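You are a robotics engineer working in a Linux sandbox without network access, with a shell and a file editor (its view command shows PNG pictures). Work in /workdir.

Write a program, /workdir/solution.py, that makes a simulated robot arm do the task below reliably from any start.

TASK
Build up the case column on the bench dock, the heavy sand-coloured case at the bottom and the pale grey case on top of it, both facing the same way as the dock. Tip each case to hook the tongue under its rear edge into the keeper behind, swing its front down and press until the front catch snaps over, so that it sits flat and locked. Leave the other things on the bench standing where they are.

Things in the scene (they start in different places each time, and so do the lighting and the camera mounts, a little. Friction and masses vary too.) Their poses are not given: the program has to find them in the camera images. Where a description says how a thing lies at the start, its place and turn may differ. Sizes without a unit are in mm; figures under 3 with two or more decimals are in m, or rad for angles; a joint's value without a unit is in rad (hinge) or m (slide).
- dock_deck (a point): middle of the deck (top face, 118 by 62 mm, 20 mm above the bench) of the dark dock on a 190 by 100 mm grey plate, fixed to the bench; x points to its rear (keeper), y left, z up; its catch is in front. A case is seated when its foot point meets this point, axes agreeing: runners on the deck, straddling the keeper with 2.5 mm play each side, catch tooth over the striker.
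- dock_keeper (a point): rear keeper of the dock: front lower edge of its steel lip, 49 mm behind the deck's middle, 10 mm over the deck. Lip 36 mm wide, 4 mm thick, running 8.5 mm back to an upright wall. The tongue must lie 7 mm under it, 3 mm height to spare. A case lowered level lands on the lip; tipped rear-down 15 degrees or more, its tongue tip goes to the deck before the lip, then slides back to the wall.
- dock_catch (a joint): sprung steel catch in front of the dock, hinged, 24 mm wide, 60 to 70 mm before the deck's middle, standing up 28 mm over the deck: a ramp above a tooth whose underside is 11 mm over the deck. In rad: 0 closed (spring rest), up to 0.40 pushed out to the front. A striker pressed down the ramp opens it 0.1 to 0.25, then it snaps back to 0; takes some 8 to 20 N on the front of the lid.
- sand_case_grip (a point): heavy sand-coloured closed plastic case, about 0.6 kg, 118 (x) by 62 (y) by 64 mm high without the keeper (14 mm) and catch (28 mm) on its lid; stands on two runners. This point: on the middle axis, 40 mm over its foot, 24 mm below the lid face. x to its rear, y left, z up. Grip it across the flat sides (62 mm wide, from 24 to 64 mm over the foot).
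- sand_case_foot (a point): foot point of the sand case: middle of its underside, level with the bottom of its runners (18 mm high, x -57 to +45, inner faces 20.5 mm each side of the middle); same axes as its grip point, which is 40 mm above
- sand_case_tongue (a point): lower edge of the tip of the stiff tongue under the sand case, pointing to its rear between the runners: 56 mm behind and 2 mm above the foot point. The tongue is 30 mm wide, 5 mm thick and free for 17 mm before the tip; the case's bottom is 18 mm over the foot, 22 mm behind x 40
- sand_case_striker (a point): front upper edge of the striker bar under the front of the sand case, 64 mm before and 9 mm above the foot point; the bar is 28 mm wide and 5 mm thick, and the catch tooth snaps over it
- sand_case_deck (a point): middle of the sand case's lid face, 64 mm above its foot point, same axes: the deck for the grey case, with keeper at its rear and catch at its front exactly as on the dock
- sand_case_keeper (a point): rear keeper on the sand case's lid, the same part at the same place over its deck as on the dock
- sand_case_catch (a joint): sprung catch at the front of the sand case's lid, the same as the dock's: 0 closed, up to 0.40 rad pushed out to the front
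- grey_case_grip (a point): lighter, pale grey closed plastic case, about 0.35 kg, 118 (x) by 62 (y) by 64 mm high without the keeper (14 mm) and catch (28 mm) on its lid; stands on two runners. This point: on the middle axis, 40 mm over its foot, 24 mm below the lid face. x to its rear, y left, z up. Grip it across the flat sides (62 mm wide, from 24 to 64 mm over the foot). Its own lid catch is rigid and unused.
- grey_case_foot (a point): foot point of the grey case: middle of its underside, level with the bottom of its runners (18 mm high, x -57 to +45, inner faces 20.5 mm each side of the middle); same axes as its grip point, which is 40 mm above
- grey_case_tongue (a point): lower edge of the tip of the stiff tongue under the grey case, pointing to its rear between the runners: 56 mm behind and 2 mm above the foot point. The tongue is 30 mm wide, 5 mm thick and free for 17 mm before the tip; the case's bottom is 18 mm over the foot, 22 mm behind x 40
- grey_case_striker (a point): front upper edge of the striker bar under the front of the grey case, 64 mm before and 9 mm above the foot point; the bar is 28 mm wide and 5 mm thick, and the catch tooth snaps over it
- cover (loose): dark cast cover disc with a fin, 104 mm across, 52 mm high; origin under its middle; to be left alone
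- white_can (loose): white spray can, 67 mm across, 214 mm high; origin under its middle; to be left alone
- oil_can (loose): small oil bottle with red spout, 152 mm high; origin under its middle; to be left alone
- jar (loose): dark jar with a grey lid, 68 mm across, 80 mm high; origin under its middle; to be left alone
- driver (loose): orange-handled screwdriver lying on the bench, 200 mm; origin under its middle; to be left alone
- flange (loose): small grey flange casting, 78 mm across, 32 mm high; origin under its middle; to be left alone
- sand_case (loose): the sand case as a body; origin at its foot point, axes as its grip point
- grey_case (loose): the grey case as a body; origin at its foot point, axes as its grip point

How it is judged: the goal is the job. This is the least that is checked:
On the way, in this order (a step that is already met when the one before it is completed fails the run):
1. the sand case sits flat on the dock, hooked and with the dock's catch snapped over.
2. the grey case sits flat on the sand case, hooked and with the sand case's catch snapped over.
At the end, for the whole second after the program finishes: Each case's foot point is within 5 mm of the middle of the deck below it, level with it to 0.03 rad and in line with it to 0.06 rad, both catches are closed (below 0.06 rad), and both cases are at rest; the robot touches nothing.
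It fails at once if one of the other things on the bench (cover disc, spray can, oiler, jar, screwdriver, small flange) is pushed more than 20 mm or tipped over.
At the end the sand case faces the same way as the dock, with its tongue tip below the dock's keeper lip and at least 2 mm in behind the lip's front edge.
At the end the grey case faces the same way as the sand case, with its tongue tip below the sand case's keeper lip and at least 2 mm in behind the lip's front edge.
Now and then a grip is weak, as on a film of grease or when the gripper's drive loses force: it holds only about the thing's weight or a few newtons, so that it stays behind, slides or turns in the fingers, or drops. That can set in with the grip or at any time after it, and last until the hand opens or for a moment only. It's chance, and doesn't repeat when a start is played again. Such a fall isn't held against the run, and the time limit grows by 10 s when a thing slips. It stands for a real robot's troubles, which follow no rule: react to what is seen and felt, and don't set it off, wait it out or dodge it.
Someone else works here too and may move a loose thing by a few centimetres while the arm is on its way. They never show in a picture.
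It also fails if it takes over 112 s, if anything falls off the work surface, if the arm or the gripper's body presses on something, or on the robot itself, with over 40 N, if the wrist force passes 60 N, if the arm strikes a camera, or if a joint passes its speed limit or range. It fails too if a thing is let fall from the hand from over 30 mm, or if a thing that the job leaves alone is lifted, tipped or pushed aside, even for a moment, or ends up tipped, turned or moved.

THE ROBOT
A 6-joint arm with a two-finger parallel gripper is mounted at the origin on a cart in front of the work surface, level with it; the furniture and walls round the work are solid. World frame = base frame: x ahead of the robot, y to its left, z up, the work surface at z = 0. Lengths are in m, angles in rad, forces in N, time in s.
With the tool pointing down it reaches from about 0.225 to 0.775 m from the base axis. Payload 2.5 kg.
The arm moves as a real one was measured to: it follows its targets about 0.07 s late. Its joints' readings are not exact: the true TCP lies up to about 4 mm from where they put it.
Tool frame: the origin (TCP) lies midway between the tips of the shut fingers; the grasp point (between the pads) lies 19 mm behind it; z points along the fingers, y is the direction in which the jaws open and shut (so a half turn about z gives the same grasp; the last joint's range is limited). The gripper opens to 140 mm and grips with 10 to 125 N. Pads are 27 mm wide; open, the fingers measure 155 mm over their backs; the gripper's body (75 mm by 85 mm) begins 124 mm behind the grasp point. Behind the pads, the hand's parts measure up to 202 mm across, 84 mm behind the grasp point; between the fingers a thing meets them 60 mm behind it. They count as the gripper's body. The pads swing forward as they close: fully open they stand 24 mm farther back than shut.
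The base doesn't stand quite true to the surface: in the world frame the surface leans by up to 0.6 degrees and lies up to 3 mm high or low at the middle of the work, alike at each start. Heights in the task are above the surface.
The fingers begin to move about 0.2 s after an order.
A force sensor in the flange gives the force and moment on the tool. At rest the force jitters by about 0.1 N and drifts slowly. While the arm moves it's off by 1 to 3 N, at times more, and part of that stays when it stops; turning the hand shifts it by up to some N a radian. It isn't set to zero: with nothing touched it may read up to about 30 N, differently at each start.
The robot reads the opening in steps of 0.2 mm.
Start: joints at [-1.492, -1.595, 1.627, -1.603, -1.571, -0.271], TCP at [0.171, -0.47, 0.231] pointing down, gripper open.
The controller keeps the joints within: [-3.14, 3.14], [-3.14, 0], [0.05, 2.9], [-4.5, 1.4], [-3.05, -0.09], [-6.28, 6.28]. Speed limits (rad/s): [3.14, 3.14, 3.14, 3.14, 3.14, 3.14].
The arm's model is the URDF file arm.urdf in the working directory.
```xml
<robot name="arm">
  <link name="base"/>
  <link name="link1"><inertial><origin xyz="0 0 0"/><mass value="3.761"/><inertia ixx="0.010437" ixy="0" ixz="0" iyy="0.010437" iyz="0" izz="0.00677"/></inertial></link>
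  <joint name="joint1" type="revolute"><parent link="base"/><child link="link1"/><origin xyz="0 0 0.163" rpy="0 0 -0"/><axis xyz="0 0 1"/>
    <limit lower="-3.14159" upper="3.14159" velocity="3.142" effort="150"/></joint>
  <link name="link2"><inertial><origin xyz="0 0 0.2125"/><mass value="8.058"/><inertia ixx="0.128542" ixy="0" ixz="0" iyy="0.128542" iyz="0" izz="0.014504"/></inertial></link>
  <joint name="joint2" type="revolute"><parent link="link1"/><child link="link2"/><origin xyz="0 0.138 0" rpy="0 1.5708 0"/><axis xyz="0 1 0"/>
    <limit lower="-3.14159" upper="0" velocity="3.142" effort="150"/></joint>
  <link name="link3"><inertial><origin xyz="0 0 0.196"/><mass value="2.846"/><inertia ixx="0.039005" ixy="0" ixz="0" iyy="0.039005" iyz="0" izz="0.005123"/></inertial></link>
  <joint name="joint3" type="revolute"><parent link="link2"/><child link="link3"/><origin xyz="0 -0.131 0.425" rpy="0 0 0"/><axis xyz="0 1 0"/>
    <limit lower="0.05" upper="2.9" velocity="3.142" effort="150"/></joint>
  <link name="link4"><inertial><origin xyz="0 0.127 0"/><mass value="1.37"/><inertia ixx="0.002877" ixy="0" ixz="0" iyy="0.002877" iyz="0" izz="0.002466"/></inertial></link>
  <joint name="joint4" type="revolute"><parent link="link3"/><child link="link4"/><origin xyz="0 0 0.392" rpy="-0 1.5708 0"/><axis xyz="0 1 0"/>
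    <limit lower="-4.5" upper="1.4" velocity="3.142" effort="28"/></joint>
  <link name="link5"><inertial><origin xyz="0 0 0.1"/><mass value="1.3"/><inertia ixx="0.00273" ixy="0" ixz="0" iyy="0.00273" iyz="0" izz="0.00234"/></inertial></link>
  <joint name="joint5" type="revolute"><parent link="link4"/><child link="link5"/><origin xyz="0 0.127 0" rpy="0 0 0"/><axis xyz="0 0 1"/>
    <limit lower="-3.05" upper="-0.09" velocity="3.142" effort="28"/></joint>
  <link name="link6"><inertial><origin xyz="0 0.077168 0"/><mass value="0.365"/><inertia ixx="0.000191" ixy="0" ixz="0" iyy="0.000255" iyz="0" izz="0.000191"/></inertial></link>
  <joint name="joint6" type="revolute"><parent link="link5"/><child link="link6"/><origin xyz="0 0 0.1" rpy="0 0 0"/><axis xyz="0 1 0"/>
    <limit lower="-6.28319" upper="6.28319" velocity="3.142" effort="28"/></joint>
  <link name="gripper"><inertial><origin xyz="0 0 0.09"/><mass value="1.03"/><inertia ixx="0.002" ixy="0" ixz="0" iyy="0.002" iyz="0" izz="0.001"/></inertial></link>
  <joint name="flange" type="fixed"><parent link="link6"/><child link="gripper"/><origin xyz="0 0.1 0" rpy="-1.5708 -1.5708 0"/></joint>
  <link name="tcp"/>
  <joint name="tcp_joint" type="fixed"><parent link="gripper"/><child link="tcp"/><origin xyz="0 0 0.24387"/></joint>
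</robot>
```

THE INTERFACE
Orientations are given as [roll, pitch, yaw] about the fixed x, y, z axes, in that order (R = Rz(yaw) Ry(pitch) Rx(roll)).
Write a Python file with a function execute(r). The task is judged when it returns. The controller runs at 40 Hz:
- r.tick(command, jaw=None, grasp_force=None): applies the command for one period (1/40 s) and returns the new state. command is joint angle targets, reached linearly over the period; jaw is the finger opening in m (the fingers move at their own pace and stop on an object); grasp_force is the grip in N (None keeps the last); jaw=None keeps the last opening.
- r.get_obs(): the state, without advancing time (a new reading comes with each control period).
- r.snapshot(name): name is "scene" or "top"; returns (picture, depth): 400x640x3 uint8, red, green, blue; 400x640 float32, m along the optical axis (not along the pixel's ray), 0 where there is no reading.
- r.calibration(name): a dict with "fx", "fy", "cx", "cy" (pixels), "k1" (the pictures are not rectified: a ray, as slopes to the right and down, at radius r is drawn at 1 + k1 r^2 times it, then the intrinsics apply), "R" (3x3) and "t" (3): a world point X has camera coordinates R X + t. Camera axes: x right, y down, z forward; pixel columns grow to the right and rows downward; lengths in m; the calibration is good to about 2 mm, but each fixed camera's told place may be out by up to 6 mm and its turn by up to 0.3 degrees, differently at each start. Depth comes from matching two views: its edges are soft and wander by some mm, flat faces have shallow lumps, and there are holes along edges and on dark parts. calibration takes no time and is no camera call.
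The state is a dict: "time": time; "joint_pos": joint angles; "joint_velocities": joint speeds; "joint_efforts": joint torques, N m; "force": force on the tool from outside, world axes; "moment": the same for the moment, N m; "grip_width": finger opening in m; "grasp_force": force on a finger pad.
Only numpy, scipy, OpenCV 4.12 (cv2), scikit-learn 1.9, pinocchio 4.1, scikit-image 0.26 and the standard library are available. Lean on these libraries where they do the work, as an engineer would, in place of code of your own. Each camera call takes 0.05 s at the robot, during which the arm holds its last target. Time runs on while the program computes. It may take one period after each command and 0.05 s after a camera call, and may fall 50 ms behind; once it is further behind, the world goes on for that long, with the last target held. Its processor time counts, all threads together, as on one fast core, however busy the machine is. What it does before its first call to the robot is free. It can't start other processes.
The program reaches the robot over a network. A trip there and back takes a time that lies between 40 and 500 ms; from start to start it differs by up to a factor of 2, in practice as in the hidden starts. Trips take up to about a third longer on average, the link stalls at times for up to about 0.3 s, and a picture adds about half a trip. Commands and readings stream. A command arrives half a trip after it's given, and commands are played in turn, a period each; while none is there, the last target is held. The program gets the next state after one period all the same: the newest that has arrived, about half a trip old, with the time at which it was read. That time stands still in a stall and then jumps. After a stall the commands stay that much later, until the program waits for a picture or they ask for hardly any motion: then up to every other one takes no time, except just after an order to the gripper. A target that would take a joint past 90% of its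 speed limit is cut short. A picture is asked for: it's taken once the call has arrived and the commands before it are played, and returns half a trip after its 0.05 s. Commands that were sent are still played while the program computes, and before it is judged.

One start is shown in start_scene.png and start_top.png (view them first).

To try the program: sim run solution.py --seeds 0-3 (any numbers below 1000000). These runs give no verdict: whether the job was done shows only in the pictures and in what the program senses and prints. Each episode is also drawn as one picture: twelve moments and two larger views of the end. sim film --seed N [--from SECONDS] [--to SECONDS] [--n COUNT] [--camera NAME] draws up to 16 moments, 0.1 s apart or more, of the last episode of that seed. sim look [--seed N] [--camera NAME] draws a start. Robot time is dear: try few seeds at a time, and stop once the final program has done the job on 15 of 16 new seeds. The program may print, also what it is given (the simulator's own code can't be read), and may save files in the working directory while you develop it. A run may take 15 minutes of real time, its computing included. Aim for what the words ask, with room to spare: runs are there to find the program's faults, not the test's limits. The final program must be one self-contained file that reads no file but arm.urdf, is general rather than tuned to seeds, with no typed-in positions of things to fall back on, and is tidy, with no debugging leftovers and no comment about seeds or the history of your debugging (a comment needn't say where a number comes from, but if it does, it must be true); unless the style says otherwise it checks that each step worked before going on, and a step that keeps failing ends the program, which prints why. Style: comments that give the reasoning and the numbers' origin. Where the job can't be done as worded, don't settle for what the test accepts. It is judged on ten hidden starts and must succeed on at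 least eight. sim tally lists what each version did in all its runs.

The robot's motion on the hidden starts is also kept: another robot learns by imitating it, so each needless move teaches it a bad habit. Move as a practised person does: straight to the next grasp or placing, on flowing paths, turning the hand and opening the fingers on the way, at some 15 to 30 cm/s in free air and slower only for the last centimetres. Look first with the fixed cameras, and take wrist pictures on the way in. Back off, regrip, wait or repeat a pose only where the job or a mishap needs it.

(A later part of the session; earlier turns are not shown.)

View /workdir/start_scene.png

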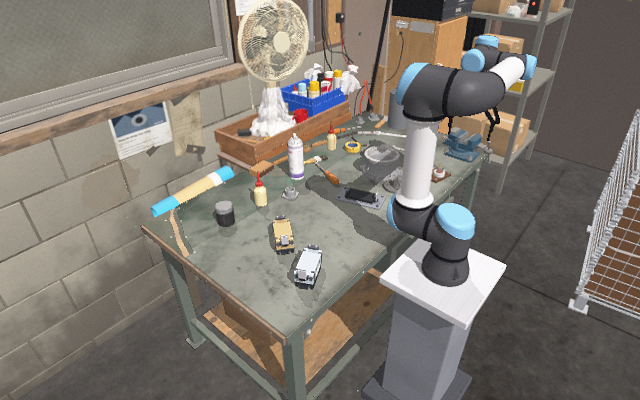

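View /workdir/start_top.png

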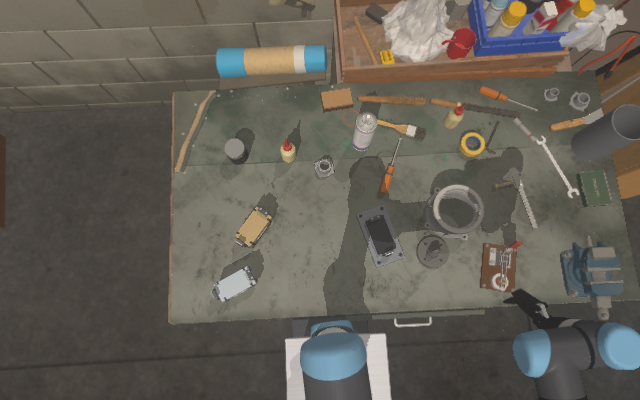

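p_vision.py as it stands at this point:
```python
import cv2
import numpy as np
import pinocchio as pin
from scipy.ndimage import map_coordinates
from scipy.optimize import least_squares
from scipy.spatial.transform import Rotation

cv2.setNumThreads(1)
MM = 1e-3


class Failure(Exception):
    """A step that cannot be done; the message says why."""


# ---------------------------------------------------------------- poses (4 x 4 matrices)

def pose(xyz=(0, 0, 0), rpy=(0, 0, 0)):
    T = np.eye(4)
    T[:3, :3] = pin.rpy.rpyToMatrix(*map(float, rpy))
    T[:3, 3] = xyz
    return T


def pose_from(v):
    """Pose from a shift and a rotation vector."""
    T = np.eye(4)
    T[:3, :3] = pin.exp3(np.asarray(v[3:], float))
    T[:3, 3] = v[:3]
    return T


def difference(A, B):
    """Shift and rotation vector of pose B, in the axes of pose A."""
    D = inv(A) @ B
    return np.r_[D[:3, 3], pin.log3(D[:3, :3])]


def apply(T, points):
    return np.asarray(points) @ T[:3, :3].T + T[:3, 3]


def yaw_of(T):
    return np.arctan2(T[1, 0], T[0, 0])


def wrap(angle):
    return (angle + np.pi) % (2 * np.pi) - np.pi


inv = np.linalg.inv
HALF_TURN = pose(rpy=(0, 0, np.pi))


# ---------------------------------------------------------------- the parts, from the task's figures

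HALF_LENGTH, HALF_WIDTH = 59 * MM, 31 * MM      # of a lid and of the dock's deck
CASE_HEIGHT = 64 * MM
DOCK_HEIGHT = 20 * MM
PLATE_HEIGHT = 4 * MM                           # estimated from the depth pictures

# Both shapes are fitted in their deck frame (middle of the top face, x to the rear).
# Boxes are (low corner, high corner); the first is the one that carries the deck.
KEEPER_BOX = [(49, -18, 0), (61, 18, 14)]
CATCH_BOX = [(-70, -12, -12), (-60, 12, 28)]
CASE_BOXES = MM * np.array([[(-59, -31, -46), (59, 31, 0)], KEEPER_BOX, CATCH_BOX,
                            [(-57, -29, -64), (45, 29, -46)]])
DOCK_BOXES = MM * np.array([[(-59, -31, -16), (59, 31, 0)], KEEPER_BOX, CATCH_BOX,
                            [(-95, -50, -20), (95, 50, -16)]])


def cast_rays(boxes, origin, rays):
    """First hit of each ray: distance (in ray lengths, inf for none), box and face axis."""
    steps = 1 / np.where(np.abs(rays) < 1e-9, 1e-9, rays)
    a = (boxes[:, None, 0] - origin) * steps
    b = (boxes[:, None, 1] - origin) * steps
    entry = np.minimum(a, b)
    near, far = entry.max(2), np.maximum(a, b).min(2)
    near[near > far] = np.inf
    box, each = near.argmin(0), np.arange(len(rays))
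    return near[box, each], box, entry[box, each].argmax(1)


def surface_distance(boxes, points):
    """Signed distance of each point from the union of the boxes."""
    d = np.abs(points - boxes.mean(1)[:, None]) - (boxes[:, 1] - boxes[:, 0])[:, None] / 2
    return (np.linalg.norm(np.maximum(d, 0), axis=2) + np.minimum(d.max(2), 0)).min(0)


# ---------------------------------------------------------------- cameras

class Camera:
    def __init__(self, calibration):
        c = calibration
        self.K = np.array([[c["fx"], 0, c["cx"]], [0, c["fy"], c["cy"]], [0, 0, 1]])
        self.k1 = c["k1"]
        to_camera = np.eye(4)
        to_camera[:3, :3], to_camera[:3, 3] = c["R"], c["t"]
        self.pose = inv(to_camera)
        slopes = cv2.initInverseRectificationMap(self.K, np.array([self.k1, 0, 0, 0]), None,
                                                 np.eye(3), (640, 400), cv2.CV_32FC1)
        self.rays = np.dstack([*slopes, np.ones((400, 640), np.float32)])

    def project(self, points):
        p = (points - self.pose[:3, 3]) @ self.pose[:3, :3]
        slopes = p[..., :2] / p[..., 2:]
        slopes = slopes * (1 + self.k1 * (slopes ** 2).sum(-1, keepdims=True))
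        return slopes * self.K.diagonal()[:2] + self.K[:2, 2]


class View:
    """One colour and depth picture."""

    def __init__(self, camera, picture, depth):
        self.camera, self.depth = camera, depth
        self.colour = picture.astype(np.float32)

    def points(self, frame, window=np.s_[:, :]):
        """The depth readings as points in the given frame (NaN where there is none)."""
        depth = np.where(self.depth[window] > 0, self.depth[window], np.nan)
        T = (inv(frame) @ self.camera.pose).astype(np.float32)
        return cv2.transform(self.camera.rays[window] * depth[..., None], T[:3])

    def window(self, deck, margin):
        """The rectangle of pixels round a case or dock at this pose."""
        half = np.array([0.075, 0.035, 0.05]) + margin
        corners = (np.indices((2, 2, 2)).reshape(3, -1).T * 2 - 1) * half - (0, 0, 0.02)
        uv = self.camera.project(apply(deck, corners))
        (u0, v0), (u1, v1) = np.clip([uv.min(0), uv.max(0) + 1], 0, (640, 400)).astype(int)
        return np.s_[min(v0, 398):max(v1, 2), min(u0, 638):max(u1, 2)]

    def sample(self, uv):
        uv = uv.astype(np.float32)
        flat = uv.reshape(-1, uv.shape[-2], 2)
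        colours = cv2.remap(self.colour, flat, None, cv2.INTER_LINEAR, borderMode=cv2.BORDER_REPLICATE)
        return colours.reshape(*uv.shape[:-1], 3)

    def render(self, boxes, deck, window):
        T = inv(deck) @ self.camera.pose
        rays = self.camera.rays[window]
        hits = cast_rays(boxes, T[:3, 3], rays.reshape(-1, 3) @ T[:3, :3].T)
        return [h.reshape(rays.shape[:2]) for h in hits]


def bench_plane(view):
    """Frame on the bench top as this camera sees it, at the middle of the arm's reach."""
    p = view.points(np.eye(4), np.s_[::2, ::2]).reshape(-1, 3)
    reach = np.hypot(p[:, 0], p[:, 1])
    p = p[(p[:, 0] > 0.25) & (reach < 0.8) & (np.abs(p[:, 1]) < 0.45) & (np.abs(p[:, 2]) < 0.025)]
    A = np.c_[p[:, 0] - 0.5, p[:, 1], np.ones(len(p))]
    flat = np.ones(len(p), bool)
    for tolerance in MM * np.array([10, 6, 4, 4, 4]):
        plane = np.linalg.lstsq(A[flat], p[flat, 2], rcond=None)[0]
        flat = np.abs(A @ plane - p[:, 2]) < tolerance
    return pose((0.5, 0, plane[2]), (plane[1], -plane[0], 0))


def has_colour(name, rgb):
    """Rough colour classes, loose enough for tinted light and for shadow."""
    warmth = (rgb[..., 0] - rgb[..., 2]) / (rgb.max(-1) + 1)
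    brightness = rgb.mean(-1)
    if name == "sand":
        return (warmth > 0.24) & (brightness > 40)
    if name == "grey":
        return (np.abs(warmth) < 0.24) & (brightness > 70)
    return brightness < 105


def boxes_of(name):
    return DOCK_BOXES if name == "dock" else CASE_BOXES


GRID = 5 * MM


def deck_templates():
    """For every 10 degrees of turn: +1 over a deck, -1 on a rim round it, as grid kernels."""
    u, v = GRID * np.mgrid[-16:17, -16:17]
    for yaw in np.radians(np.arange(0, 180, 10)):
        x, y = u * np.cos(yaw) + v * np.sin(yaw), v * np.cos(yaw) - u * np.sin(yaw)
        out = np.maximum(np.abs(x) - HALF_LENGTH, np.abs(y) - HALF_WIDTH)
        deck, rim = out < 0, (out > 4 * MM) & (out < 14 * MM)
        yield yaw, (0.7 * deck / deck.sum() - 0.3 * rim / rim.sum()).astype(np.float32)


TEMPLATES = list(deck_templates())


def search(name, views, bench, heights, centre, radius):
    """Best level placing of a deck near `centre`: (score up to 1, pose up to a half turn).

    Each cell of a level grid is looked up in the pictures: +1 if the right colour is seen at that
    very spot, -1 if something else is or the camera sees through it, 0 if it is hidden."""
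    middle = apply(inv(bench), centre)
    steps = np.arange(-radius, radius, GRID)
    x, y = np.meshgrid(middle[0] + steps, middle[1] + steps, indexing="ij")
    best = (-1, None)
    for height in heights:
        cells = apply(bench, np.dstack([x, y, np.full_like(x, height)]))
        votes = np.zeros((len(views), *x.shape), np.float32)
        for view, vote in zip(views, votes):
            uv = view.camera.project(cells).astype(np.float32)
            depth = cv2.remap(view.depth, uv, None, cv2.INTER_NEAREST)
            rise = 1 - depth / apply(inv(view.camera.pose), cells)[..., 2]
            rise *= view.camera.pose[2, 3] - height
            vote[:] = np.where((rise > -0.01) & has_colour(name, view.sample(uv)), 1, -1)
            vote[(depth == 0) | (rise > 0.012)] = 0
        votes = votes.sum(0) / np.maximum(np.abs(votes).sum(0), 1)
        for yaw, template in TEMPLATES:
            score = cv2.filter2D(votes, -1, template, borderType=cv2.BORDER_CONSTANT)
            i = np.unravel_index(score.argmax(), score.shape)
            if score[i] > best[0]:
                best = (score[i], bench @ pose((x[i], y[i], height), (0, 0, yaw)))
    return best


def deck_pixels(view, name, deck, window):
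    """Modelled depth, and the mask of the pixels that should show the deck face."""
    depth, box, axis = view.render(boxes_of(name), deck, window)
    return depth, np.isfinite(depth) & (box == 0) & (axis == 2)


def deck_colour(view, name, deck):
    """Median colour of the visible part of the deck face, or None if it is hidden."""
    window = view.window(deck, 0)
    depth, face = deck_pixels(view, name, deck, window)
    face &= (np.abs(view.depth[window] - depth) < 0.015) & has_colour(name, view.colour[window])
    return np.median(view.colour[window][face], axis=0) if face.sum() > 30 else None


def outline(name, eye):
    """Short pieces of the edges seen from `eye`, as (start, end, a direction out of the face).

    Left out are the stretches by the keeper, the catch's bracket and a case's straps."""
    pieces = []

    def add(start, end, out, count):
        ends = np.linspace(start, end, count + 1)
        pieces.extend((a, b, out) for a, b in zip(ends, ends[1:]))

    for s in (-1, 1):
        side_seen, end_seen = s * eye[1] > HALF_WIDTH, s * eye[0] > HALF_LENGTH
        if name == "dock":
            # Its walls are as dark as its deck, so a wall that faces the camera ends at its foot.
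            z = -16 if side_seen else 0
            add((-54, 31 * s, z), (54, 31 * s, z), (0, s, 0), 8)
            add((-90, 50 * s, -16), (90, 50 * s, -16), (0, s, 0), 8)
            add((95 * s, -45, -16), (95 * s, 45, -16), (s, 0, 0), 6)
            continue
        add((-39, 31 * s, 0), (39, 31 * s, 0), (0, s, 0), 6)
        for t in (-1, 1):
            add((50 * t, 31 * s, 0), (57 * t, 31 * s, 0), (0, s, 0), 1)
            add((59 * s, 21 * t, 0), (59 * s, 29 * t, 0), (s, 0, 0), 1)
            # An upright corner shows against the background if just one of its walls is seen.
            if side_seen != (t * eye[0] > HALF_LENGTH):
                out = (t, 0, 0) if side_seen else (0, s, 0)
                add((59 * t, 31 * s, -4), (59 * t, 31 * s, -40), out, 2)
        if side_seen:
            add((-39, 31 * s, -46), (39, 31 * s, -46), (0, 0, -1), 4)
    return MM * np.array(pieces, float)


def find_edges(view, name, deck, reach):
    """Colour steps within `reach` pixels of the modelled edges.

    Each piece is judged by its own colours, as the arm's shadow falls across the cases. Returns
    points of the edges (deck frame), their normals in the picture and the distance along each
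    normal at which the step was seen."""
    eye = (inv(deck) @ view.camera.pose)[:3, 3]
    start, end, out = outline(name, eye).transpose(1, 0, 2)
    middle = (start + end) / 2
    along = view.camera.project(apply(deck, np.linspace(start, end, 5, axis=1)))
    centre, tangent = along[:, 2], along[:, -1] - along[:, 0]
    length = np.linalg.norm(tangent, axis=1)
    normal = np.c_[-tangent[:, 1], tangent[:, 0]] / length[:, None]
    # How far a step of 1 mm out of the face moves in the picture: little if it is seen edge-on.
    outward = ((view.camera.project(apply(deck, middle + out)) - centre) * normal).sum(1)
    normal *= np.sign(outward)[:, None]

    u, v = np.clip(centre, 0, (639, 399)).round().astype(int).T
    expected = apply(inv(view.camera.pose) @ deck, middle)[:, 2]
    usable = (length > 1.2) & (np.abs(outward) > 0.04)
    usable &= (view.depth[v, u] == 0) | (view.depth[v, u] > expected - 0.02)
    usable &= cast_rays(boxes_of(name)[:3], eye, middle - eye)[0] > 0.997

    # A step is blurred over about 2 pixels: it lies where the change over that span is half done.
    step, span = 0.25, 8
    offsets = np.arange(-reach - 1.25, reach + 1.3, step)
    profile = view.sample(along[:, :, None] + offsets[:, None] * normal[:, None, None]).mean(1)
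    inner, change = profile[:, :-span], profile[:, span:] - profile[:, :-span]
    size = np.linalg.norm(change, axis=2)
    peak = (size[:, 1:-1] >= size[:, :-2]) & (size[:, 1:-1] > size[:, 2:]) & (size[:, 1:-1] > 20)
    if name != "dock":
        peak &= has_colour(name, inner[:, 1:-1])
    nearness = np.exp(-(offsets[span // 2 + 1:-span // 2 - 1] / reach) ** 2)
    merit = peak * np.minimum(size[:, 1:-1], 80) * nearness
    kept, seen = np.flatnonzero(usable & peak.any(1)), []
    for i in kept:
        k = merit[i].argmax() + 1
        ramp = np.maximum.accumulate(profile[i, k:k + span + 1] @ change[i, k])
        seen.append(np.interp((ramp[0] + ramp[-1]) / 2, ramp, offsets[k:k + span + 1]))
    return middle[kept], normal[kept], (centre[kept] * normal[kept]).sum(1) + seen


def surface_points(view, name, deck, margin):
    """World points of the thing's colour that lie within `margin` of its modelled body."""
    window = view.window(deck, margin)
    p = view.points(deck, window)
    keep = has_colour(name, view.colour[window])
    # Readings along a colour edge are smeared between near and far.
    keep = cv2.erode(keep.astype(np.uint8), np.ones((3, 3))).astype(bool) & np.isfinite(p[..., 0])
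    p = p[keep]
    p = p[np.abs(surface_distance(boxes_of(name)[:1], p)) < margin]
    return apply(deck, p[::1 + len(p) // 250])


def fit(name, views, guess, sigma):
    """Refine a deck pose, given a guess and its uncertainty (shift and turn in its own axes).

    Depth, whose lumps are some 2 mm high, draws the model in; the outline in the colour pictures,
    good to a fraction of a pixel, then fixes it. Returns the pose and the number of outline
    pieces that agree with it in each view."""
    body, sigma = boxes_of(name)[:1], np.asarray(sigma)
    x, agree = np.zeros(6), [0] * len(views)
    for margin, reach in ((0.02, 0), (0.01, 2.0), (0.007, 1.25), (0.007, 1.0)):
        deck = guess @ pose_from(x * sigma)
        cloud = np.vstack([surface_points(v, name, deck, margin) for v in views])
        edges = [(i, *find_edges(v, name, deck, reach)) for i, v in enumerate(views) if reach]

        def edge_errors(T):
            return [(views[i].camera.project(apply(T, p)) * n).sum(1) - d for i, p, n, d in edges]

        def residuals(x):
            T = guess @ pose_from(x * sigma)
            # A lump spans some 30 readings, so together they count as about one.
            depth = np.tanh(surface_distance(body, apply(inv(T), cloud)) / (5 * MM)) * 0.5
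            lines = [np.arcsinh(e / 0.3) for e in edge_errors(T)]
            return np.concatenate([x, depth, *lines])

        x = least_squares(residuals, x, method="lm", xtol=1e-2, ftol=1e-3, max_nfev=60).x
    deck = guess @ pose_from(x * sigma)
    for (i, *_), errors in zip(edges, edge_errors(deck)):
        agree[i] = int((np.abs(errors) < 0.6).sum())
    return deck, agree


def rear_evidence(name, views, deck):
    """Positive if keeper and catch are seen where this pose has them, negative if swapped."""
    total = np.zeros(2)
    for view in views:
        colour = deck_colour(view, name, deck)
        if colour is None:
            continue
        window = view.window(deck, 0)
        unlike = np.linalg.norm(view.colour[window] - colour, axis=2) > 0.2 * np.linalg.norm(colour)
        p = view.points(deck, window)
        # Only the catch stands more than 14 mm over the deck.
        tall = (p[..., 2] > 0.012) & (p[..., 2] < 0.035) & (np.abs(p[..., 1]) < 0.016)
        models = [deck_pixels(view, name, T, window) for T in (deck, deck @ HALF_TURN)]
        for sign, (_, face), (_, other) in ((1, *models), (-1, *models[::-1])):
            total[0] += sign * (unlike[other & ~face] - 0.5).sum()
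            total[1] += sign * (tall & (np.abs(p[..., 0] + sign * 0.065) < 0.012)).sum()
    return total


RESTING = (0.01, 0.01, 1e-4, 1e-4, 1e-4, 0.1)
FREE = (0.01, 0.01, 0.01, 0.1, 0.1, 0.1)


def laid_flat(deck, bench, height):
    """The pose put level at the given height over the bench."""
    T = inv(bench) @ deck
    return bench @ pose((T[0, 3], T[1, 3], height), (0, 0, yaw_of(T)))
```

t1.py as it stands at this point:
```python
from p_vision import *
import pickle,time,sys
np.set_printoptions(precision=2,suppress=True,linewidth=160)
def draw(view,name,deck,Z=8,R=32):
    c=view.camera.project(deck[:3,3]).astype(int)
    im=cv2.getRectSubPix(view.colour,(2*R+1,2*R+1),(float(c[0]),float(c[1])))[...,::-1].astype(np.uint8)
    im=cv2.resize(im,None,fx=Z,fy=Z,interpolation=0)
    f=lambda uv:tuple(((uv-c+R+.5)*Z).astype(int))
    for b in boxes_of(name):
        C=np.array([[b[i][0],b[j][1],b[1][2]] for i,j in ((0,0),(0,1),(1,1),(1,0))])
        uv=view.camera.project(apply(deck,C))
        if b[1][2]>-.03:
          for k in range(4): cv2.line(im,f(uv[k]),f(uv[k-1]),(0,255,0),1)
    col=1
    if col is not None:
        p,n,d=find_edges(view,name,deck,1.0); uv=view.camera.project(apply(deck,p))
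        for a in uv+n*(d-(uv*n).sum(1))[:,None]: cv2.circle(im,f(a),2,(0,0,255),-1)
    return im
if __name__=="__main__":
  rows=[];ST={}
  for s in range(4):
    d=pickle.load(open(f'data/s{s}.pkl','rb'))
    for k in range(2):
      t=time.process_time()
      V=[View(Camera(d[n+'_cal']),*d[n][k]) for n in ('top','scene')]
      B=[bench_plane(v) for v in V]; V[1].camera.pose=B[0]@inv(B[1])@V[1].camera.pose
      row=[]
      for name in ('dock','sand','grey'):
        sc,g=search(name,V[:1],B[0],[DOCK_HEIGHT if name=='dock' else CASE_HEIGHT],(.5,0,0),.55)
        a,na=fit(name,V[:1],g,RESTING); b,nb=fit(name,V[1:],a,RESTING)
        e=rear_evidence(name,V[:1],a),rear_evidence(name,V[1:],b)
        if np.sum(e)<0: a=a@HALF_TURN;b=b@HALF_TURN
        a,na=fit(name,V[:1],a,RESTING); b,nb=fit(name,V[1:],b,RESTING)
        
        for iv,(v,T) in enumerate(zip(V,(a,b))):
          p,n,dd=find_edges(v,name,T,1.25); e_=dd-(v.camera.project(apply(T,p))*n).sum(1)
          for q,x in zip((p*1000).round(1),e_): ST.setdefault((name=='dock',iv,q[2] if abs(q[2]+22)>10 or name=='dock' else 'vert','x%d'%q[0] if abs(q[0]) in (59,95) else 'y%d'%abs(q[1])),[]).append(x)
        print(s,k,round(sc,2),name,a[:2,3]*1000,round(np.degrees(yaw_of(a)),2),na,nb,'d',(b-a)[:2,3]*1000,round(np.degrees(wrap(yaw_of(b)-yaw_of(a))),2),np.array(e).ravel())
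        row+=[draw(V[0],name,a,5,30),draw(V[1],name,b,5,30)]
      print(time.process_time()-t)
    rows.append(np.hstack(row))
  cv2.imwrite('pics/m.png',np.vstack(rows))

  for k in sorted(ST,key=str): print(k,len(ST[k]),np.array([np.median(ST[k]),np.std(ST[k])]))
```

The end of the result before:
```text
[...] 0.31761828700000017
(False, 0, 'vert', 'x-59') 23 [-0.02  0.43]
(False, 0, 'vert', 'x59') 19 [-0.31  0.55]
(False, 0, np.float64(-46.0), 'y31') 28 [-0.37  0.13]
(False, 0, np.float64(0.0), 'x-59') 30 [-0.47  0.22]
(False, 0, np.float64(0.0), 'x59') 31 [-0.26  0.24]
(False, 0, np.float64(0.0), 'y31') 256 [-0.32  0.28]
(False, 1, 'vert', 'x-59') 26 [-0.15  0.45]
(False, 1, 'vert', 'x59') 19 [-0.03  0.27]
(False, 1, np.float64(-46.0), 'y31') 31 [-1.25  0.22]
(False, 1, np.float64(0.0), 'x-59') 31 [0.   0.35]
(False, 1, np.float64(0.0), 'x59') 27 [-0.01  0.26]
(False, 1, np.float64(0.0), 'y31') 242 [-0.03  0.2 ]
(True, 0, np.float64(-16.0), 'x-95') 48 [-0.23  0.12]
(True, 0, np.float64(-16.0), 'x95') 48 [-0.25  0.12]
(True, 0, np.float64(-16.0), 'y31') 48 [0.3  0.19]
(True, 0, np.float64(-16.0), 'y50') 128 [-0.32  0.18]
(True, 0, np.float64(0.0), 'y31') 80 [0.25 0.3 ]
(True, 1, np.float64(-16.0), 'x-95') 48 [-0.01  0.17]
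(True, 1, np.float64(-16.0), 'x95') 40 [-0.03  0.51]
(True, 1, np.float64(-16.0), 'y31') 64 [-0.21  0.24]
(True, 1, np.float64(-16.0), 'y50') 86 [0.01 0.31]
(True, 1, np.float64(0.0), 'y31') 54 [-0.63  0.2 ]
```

```bash
cd /workdir; python -c "
import pickle,numpy as np
np.set_printoptions(linewidth=200)
d=pickle.load(open('data/s0.pkl','rb'))
im=d['top'][0][0]
print(im[200:222:2,310:348,1])
print(im[219:245,226:256:2,0].T)
im=d['scene'][0][0]
print(im[194:220,304:320:2,1].T)
"
```

View /workdir/pics/m.png

```text
[[113 113 112 112 112 144 160 160 160 161 130  76  73  72  72  71  71  71  70  71  71  71  71  70  70  70  70  72  68  67  95 161 161 160 169  81 123 123]
 [121 120 119 118 120 171 161 160 161 163 129  77  72  72  72  72  72  72  71  72  70  71  72  72  71  69  70  71  70  55 162 162 161 161 164 110 124 124]
 [124 124 124 122 108 162 161 163 162 162 103  73  73  73  72  73  71  73  73  72  71  71  71  72  71  71  70  69  75  62 160 162 162 160 161 124 122 122]
 [124 124 123 119 117 161 161 161 163 162  88  74  73  72  72  73  72  72  73  73  72  72  73  71  71  70  71  71  73  78 159 158 160 161 130 124 122 122]
 [124 124 123 124 126 159 159 159 162 163  74  73  73  75  74  74  74  73  74  73  72  74  73  73  73  73  72  72  72 161 161 160 161 161 114 122 122 123]
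 [124 124 125 126 165 159 159 158 161 128  79  74  75  76  75  74  75  75  73  74  73  73  71  72  73  73  71  71  69 163 162 160 163 163  84 123 123 122]
 [124 123 124 109 163 160 160 159 161 128  80  75  75  75  75  75  75  74  74  74  74  74  74  71  73  72  71  71  58 162 161 160 160 166  76 122 122 123]
 [124 126 125 122 165 162 161 161 162  81  76  76  75  76  74  74  74  75  76  74  74  73  75  73  72  72  72  77  62 162 163 165 165 166 112 124 123 123]
 [126 125 124 125 161 162 161 161 161  90  76  76  76  75  75  76  74  75  75  74  74  74  75  71  73  73  72  74  77 163 162 163 162 164 127 125 124 125]
 [128 126 124 146 159 162 161 164 162  78  76  77  76  76  76  75  75  74  74  74  74  73  74  73  73  71  72  72  97 164 163 162 163 125 128 129 128 128]
 [123 125 120 170 161 161 164 164 131  80  77  77  75  76  76  75  74  75  75  75  73  74  73  74  73  72  72  64 164 165 164 162 163 117 127 126 127 127]]
[[119  91  86  99 106 208 209 209 209 210 210 210 210 212 212 212 212 213 213 213 215 132  53 116 123 127]
 [123 126 189 208 208 209 208 209 209 210 210 210 211 211 212 212 212 213 213 213 216 152  94  70 128 125]
 [123 122 156 208 207 209 208 209 209 210 211 211 211 210 212 212 212 212 212 212 213 178  96  64 127 126]
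 [122 123 127 210 207 208 209 208 209 211 211 210 211 210 211 213 213 212 212 213 213 200 104  88 128 126]
 [127 127 133 210 207 208 208 209 209 211 212 211 210 211 212 212 212 212 212 213 213 203  99 146 127 128]
 [128 129 123 205 207 208 207 208 209 210 211 211 211 211 212 212 212 212 211 212 212 213 114 109 129 127]
 [128 128 136 214 206 205 207 208 209 210 209 211 211 210 211 212 212 212 212 213 214 214 135 147 114 117]
 [130 130 132 178 207 206 207 208 207 210 210 211 211 211 211 213 212 212 212 212 214 217 166 113  75 124]
 [130 130 131 153 206 206 206 208 206 209 210 210 211 210 210 211 212 212 213 213 213 213 182 106  87 125]
 [132 130 130 130 210 206 207 207 207 209 210 210 210 212 211 212 213 213 213 213 214 214 196 112 100 130]
 [130 130 129 132 208 205 207 206 208 209 209 210 210 210 210 210 213 213 213 213 214 214 205  99 144 130]
 [127 128 129 124 200 205 206 205 208 209 209 209 210 210 211 211 212 213 213 213 214 214 213 120  95 131]
 [125 125 127 135 207 206 205 207 206 207 209 209 210 209 210 212 211 213 213 213 214 214 216 137  81 133]
 [125 125 128 128 160 205 205 206 207 208 209 208 209 210 209 211 211 213 213 212 211  90 103  84  65 108]
 [127 127 125 124  86 100 110 203 207 208 207 208 209 209 210 211 211 212 213 213 214 214 213 183  64  84]]
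[[185 145  98  66  61  76  86  82  83  83  85  85  70  57 123 202 213 209 212 173 156 164 167 166 176 172]
 [145  85  56  57  76  85  89  86  85  83  80  86  87  73  59  74 190 215 212 215 198 126 155 171 173 170]
 [174 155 100  80  84  85  84  84  88  84  85  84  86  87  81  66  62 155 204 211 212 213 141 150 167 169]
 [163 174 183 115  80  82  85  86  85  85  90  81  86  84  85  82  73  62 158 205 212 209 214 152 150 162]
 [161 166 155 168 114  77  86  87  79  84  82  85  83  84  88  86  90  73  62 119 203 212 212 215 183 157]
 [165 165 166 165 236 154  82  83  83  85  87  84  85  84  87  86  86  86  74  61  88 196 215 212 208 197]
 [170 167 166 162 163 202 147  88  81  85  86  84  86  84  87  83  87  84  88  82  67  57 193 213 209 212]
 [166 165 165 165 169 167 201 146  83  81  83  83  85  83  83  84  84  85  75  62  57 191 215 212 178 135]]
```

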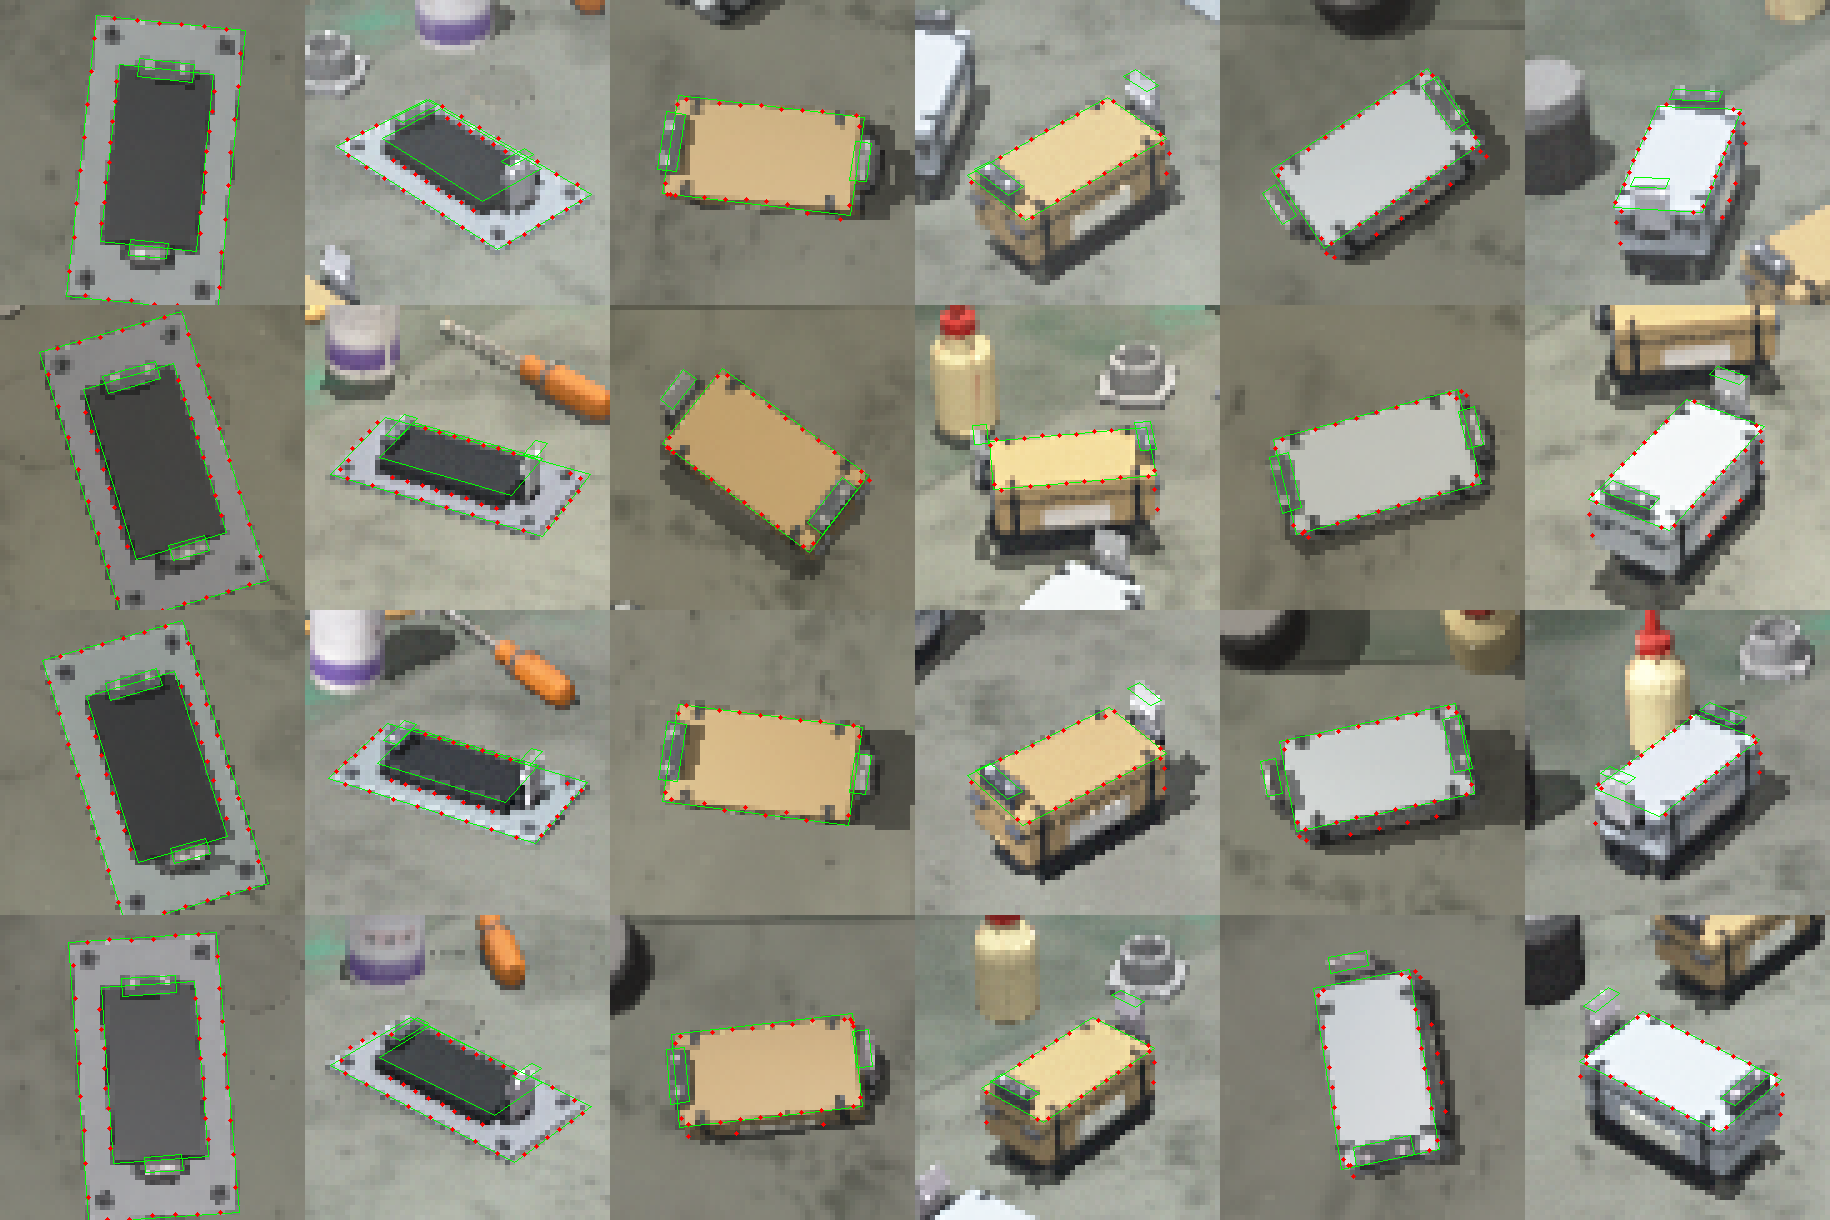

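```bash
cd /workdir; python - <<'E'
s=open('p_vision.py').read()
s=s.replace('''        add((-39, 31 * s, 0), (39, 31 * s, 0), (0, s, 0), 6)
        for t in (-1, 1):
            add((50 * t, 31 * s, 0), (57 * t, 31 * s, 0), (0, s, 0), 1)
            add((59 * s, 21 * t, 0), (59 * s, 29 * t, 0), (s, 0, 0), 1)''','''        # In the pictures the lid's face ends about 0.7 mm inside its stated size.
        add((-39, 30.3 * s, 0), (39, 30.3 * s, 0), (0, s, 0), 6)
        for t in (-1, 1):
            add((50 * t, 30.3 * s, 0), (57 * t, 30.3 * s, 0), (0, s, 0), 1)
            add((58.3 * s, 21 * t, 0), (58.3 * s, 29 * t, 0), (s, 0, 0), 1)''')
s=s.replace("(59 * t, 31 * s, -40), out, 2)","(59 * t, 31 * s, -36), out, 2)").replace("add((-39, 31 * s, -46), (39, 31 * s, -46)","add((-39, 31 * s, -40), (39, 31 * s, -40)")
s=s.replace("(np.abs(outward) > 0.04)","(np.abs(outward) > 0.1)")
a=s.index("    nearness = np.exp"); b=s.index("def surface_points")
s=s[:a]+'''    piece, k = np.nonzero(peak & usable[:, None])
    k = k + 1
    ramp = profile[piece[:, None], k[:, None] + np.arange(span + 1)] - inner[piece, k][:, None]
    done = np.clip(np.einsum("nsc,nc->ns", ramp, change[piece, k]) / size[piece, k][:, None] ** 2, 0, 1)
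    place, strength = np.zeros_like(size), np.zeros_like(size)
    place[piece, k] = offsets[k + span] - step * (done.sum(1) - 0.5)
    strength[piece, k] = np.sqrt(np.minimum(size[piece, k] / 80, 1))
    kept = np.unique(piece)
    best = kept[:, None], np.argsort(-strength[kept], axis=1)[:, :4]
    distance = (centre[kept] * normal[kept]).sum(1)
    return middle[kept], normal[kept], distance[:, None] + place[best], strength[best]


'''+s[b:]
s=s.replace('''Returns
    points of the edges (deck frame), their normals in the picture and the distance along each
    normal at which the step was seen."""''','''Returns
    the pieces' middles (deck frame), their normals in the picture and, for up to four steps each,
    the distance along the normal and the strength (0 to 1)."""''')
a=s.index("def fit("); b=s.index("def rear_evidence")
s=s[:a]+'''SCATTER = np.random.default_rng(0).standard_normal((2500, 6))


def fit(name, views, guess, sigma):
    """Refine a deck pose, given a guess and its uncertainty (shift and turn in its own axes).

    Depth, whose lumps are some 2 mm high, draws the model in; edges in the colour pictures, good
    to a fraction of a pixel, then fix it. Returns the pose and the number of edge pieces that
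    agree with it in each view."""
    body, sigma = boxes_of(name)[:1], np.asarray(sigma)

    def at(x):
        return guess @ pose_from(x * sigma)

    def depth_errors(x):
        # A lump spans some 30 readings, so together they count as about one.
        distance = surface_distance(body, apply(inv(at(x)), cloud))
        return np.r_[x, 0.5 * np.tanh(distance / (5 * MM))]

    def edge_places(x):
        T = at(x)
        return np.concatenate([(v.camera.project(apply(T, e[0])) * e[1]).sum(1) for v, e in zip(views, edges)])

    def solve(errors, x):
        return least_squares(errors, x, lambda x: approx_fprime(x, errors, 1e-3), "lm", xtol=3e-3, max_nfev=12)

    x = np.zeros(6)
    for margin in (0.02, 0.01):
        cloud = np.vstack([surface_points(v, name, at(x), margin) for v in views])
        rough = solve(depth_errors, x)
        x = rough.x

    for reach in (3.0, 1.5):
        edges = [find_edges(v, name, at(x), reach) for v in views]
        seen, strength = (np.vstack([e[i] for e in edges]) for i in (2, 3))
        if len(seen) < 3:
            return at(x), np.zeros(len(views), int)
        if reach == 3.0:
            # Seams and shadows run alongside the true edges: of all the poses that depth allows,
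            # start from the one that explains the most steps.
            spread = np.linalg.cholesky(inv(np.eye(6) + (rough.jac.T @ rough.jac - np.eye(6)) / 6))
            trials = SCATTER @ spread.T
            places = edge_places(x) + trials @ approx_fprime(x, edge_places, 1e-3).T
            support = (strength / (1 + ((places[..., None] - seen) / 0.5) ** 2)).max(2).sum(1)
            x = x + trials[np.argmax(support - 0.4 * (SCATTER ** 2).sum(1) * (spread.diagonal() < 0.9).mean())]
        for _ in range(2):
            support = strength / (1 + ((edge_places(x)[:, None] - seen) / 0.7) ** 2) ** 2
            target, weight = seen[np.arange(len(seen)), support.argmax(1)], np.sqrt(support.max(1)) / 0.35
            x = solve(lambda x: np.r_[depth_errors(x), weight * (edge_places(x) - target)], x).x
    agrees = np.abs(edge_places(x) - target) < 0.6
    source = np.repeat(np.arange(len(views)), [len(e[0]) for e in edges])
    return at(x), np.bincount(source[agrees], minlength=len(views))


'''+s[b:]
s=s.replace("from scipy.optimize import least_squares","from scipy.optimize import approx_fprime, least_squares")
open('p_vision.py','w').write(s)
s=open('t1.py').read()
s=s.replace("p,n,d=find_edges(view,name,deck,1.0);","p,n,d=fe(view,name,deck);").replace("p,n,dd=find_edges(v,name,T,1.25)","p,n,dd=fe(v,name,T)")
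s=s.replace("def draw(","""def fe(view,name,deck):
    p,n,d,w=find_edges(view,name,deck,1.5); e=d-(view.camera.project(apply(deck,p))*n).sum(1)[:,None]
    return p,n,d[np.arange(len(d)),(w/(1+(e/.7)**2)**2).argmax(1)]
def draw(""")
open('t1.py','w').write(s)
E
OMP_NUM_THREADS=1 python t1.py
cat > t3.py <<'E'
from t1 import *
d=pickle.load(open('data/exp1.pkl','rb')); cams=[Camera(c) for c in d['cal']]; ims=[]
for tag,raw,T,cp in d['pics'][1:]:
    for c,p in zip(cams,cp): c.pose=p
    V=[View(c,*x) for c,x in zip(cams,raw)]
    g=T@inv(d['G']); sg=(.008,.008,.005,.005,.1,.005)
    if tag=='hover': g=d['P']['sand']; sg=RESTING
    if tag=='end': g=d['P']['dock']@pose((0,0,.064)); sg=FREE
    for off in ((0,0,0),(-.006,-.007,.003),(.008,.008,0)):
        t=time.process_time(); a,n=fit('sand',V,g@pose(off),sg); print(tag,difference(g,a)*[1e3,1e3,1e3,57,57,57],n,round(time.process_time()-t,3))
    ims.append(np.vstack([draw(v,'sand',a,5,30) for v in V]))
cv2.imwrite('pics/m.png',np.hstack(ims))
E
OMP_NUM_THREADS=1 python t3.py
```

View /workdir/pics/m.png

```text
Traceback (most recent call last):
  File "/workdir/t1.py", line 33, in <module>
    a,na=fit(name,V[:1],g,RESTING); b,nb=fit(name,V[1:],a,RESTING)
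         ~~~^^^^^^^^^^^^^^^^^^^^^^
  File "/workdir/p_vision.py", line 350, in fit
    rough = solve(depth_errors, x)
  File "/workdir/p_vision.py", line 345, in solve
    return least_squares(errors, x, lambda x: approx_fprime(x, errors, 1e-3), "lm", xtol=3e-3, max_nfev=12)
ValueError: could not convert string to float: 'l'
Traceback (most recent call last):
  File "/workdir/t3.py", line 10, in <module>
    t=time.process_time(); a,n=fit('sand',V,g@pose(off),sg); print(tag,difference(g,a)*[1e3,1e3,1e3,57,57,57],n,round(time.process_time()-t,3))
                               ~~~^^^^^^^^^^^^^^^^^^^^^^^^^
  File "/workdir/p_vision.py", line 350, in fit
    rough = solve(depth_errors, x)
  File "/workdir/p_vision.py", line 345, in solve
    return least_squares(errors, x, lambda x: approx_fprime(x, errors, 1e-3), "lm", xtol=3e-3, max_nfev=12)
ValueError: could not convert string to float: 'l'
```

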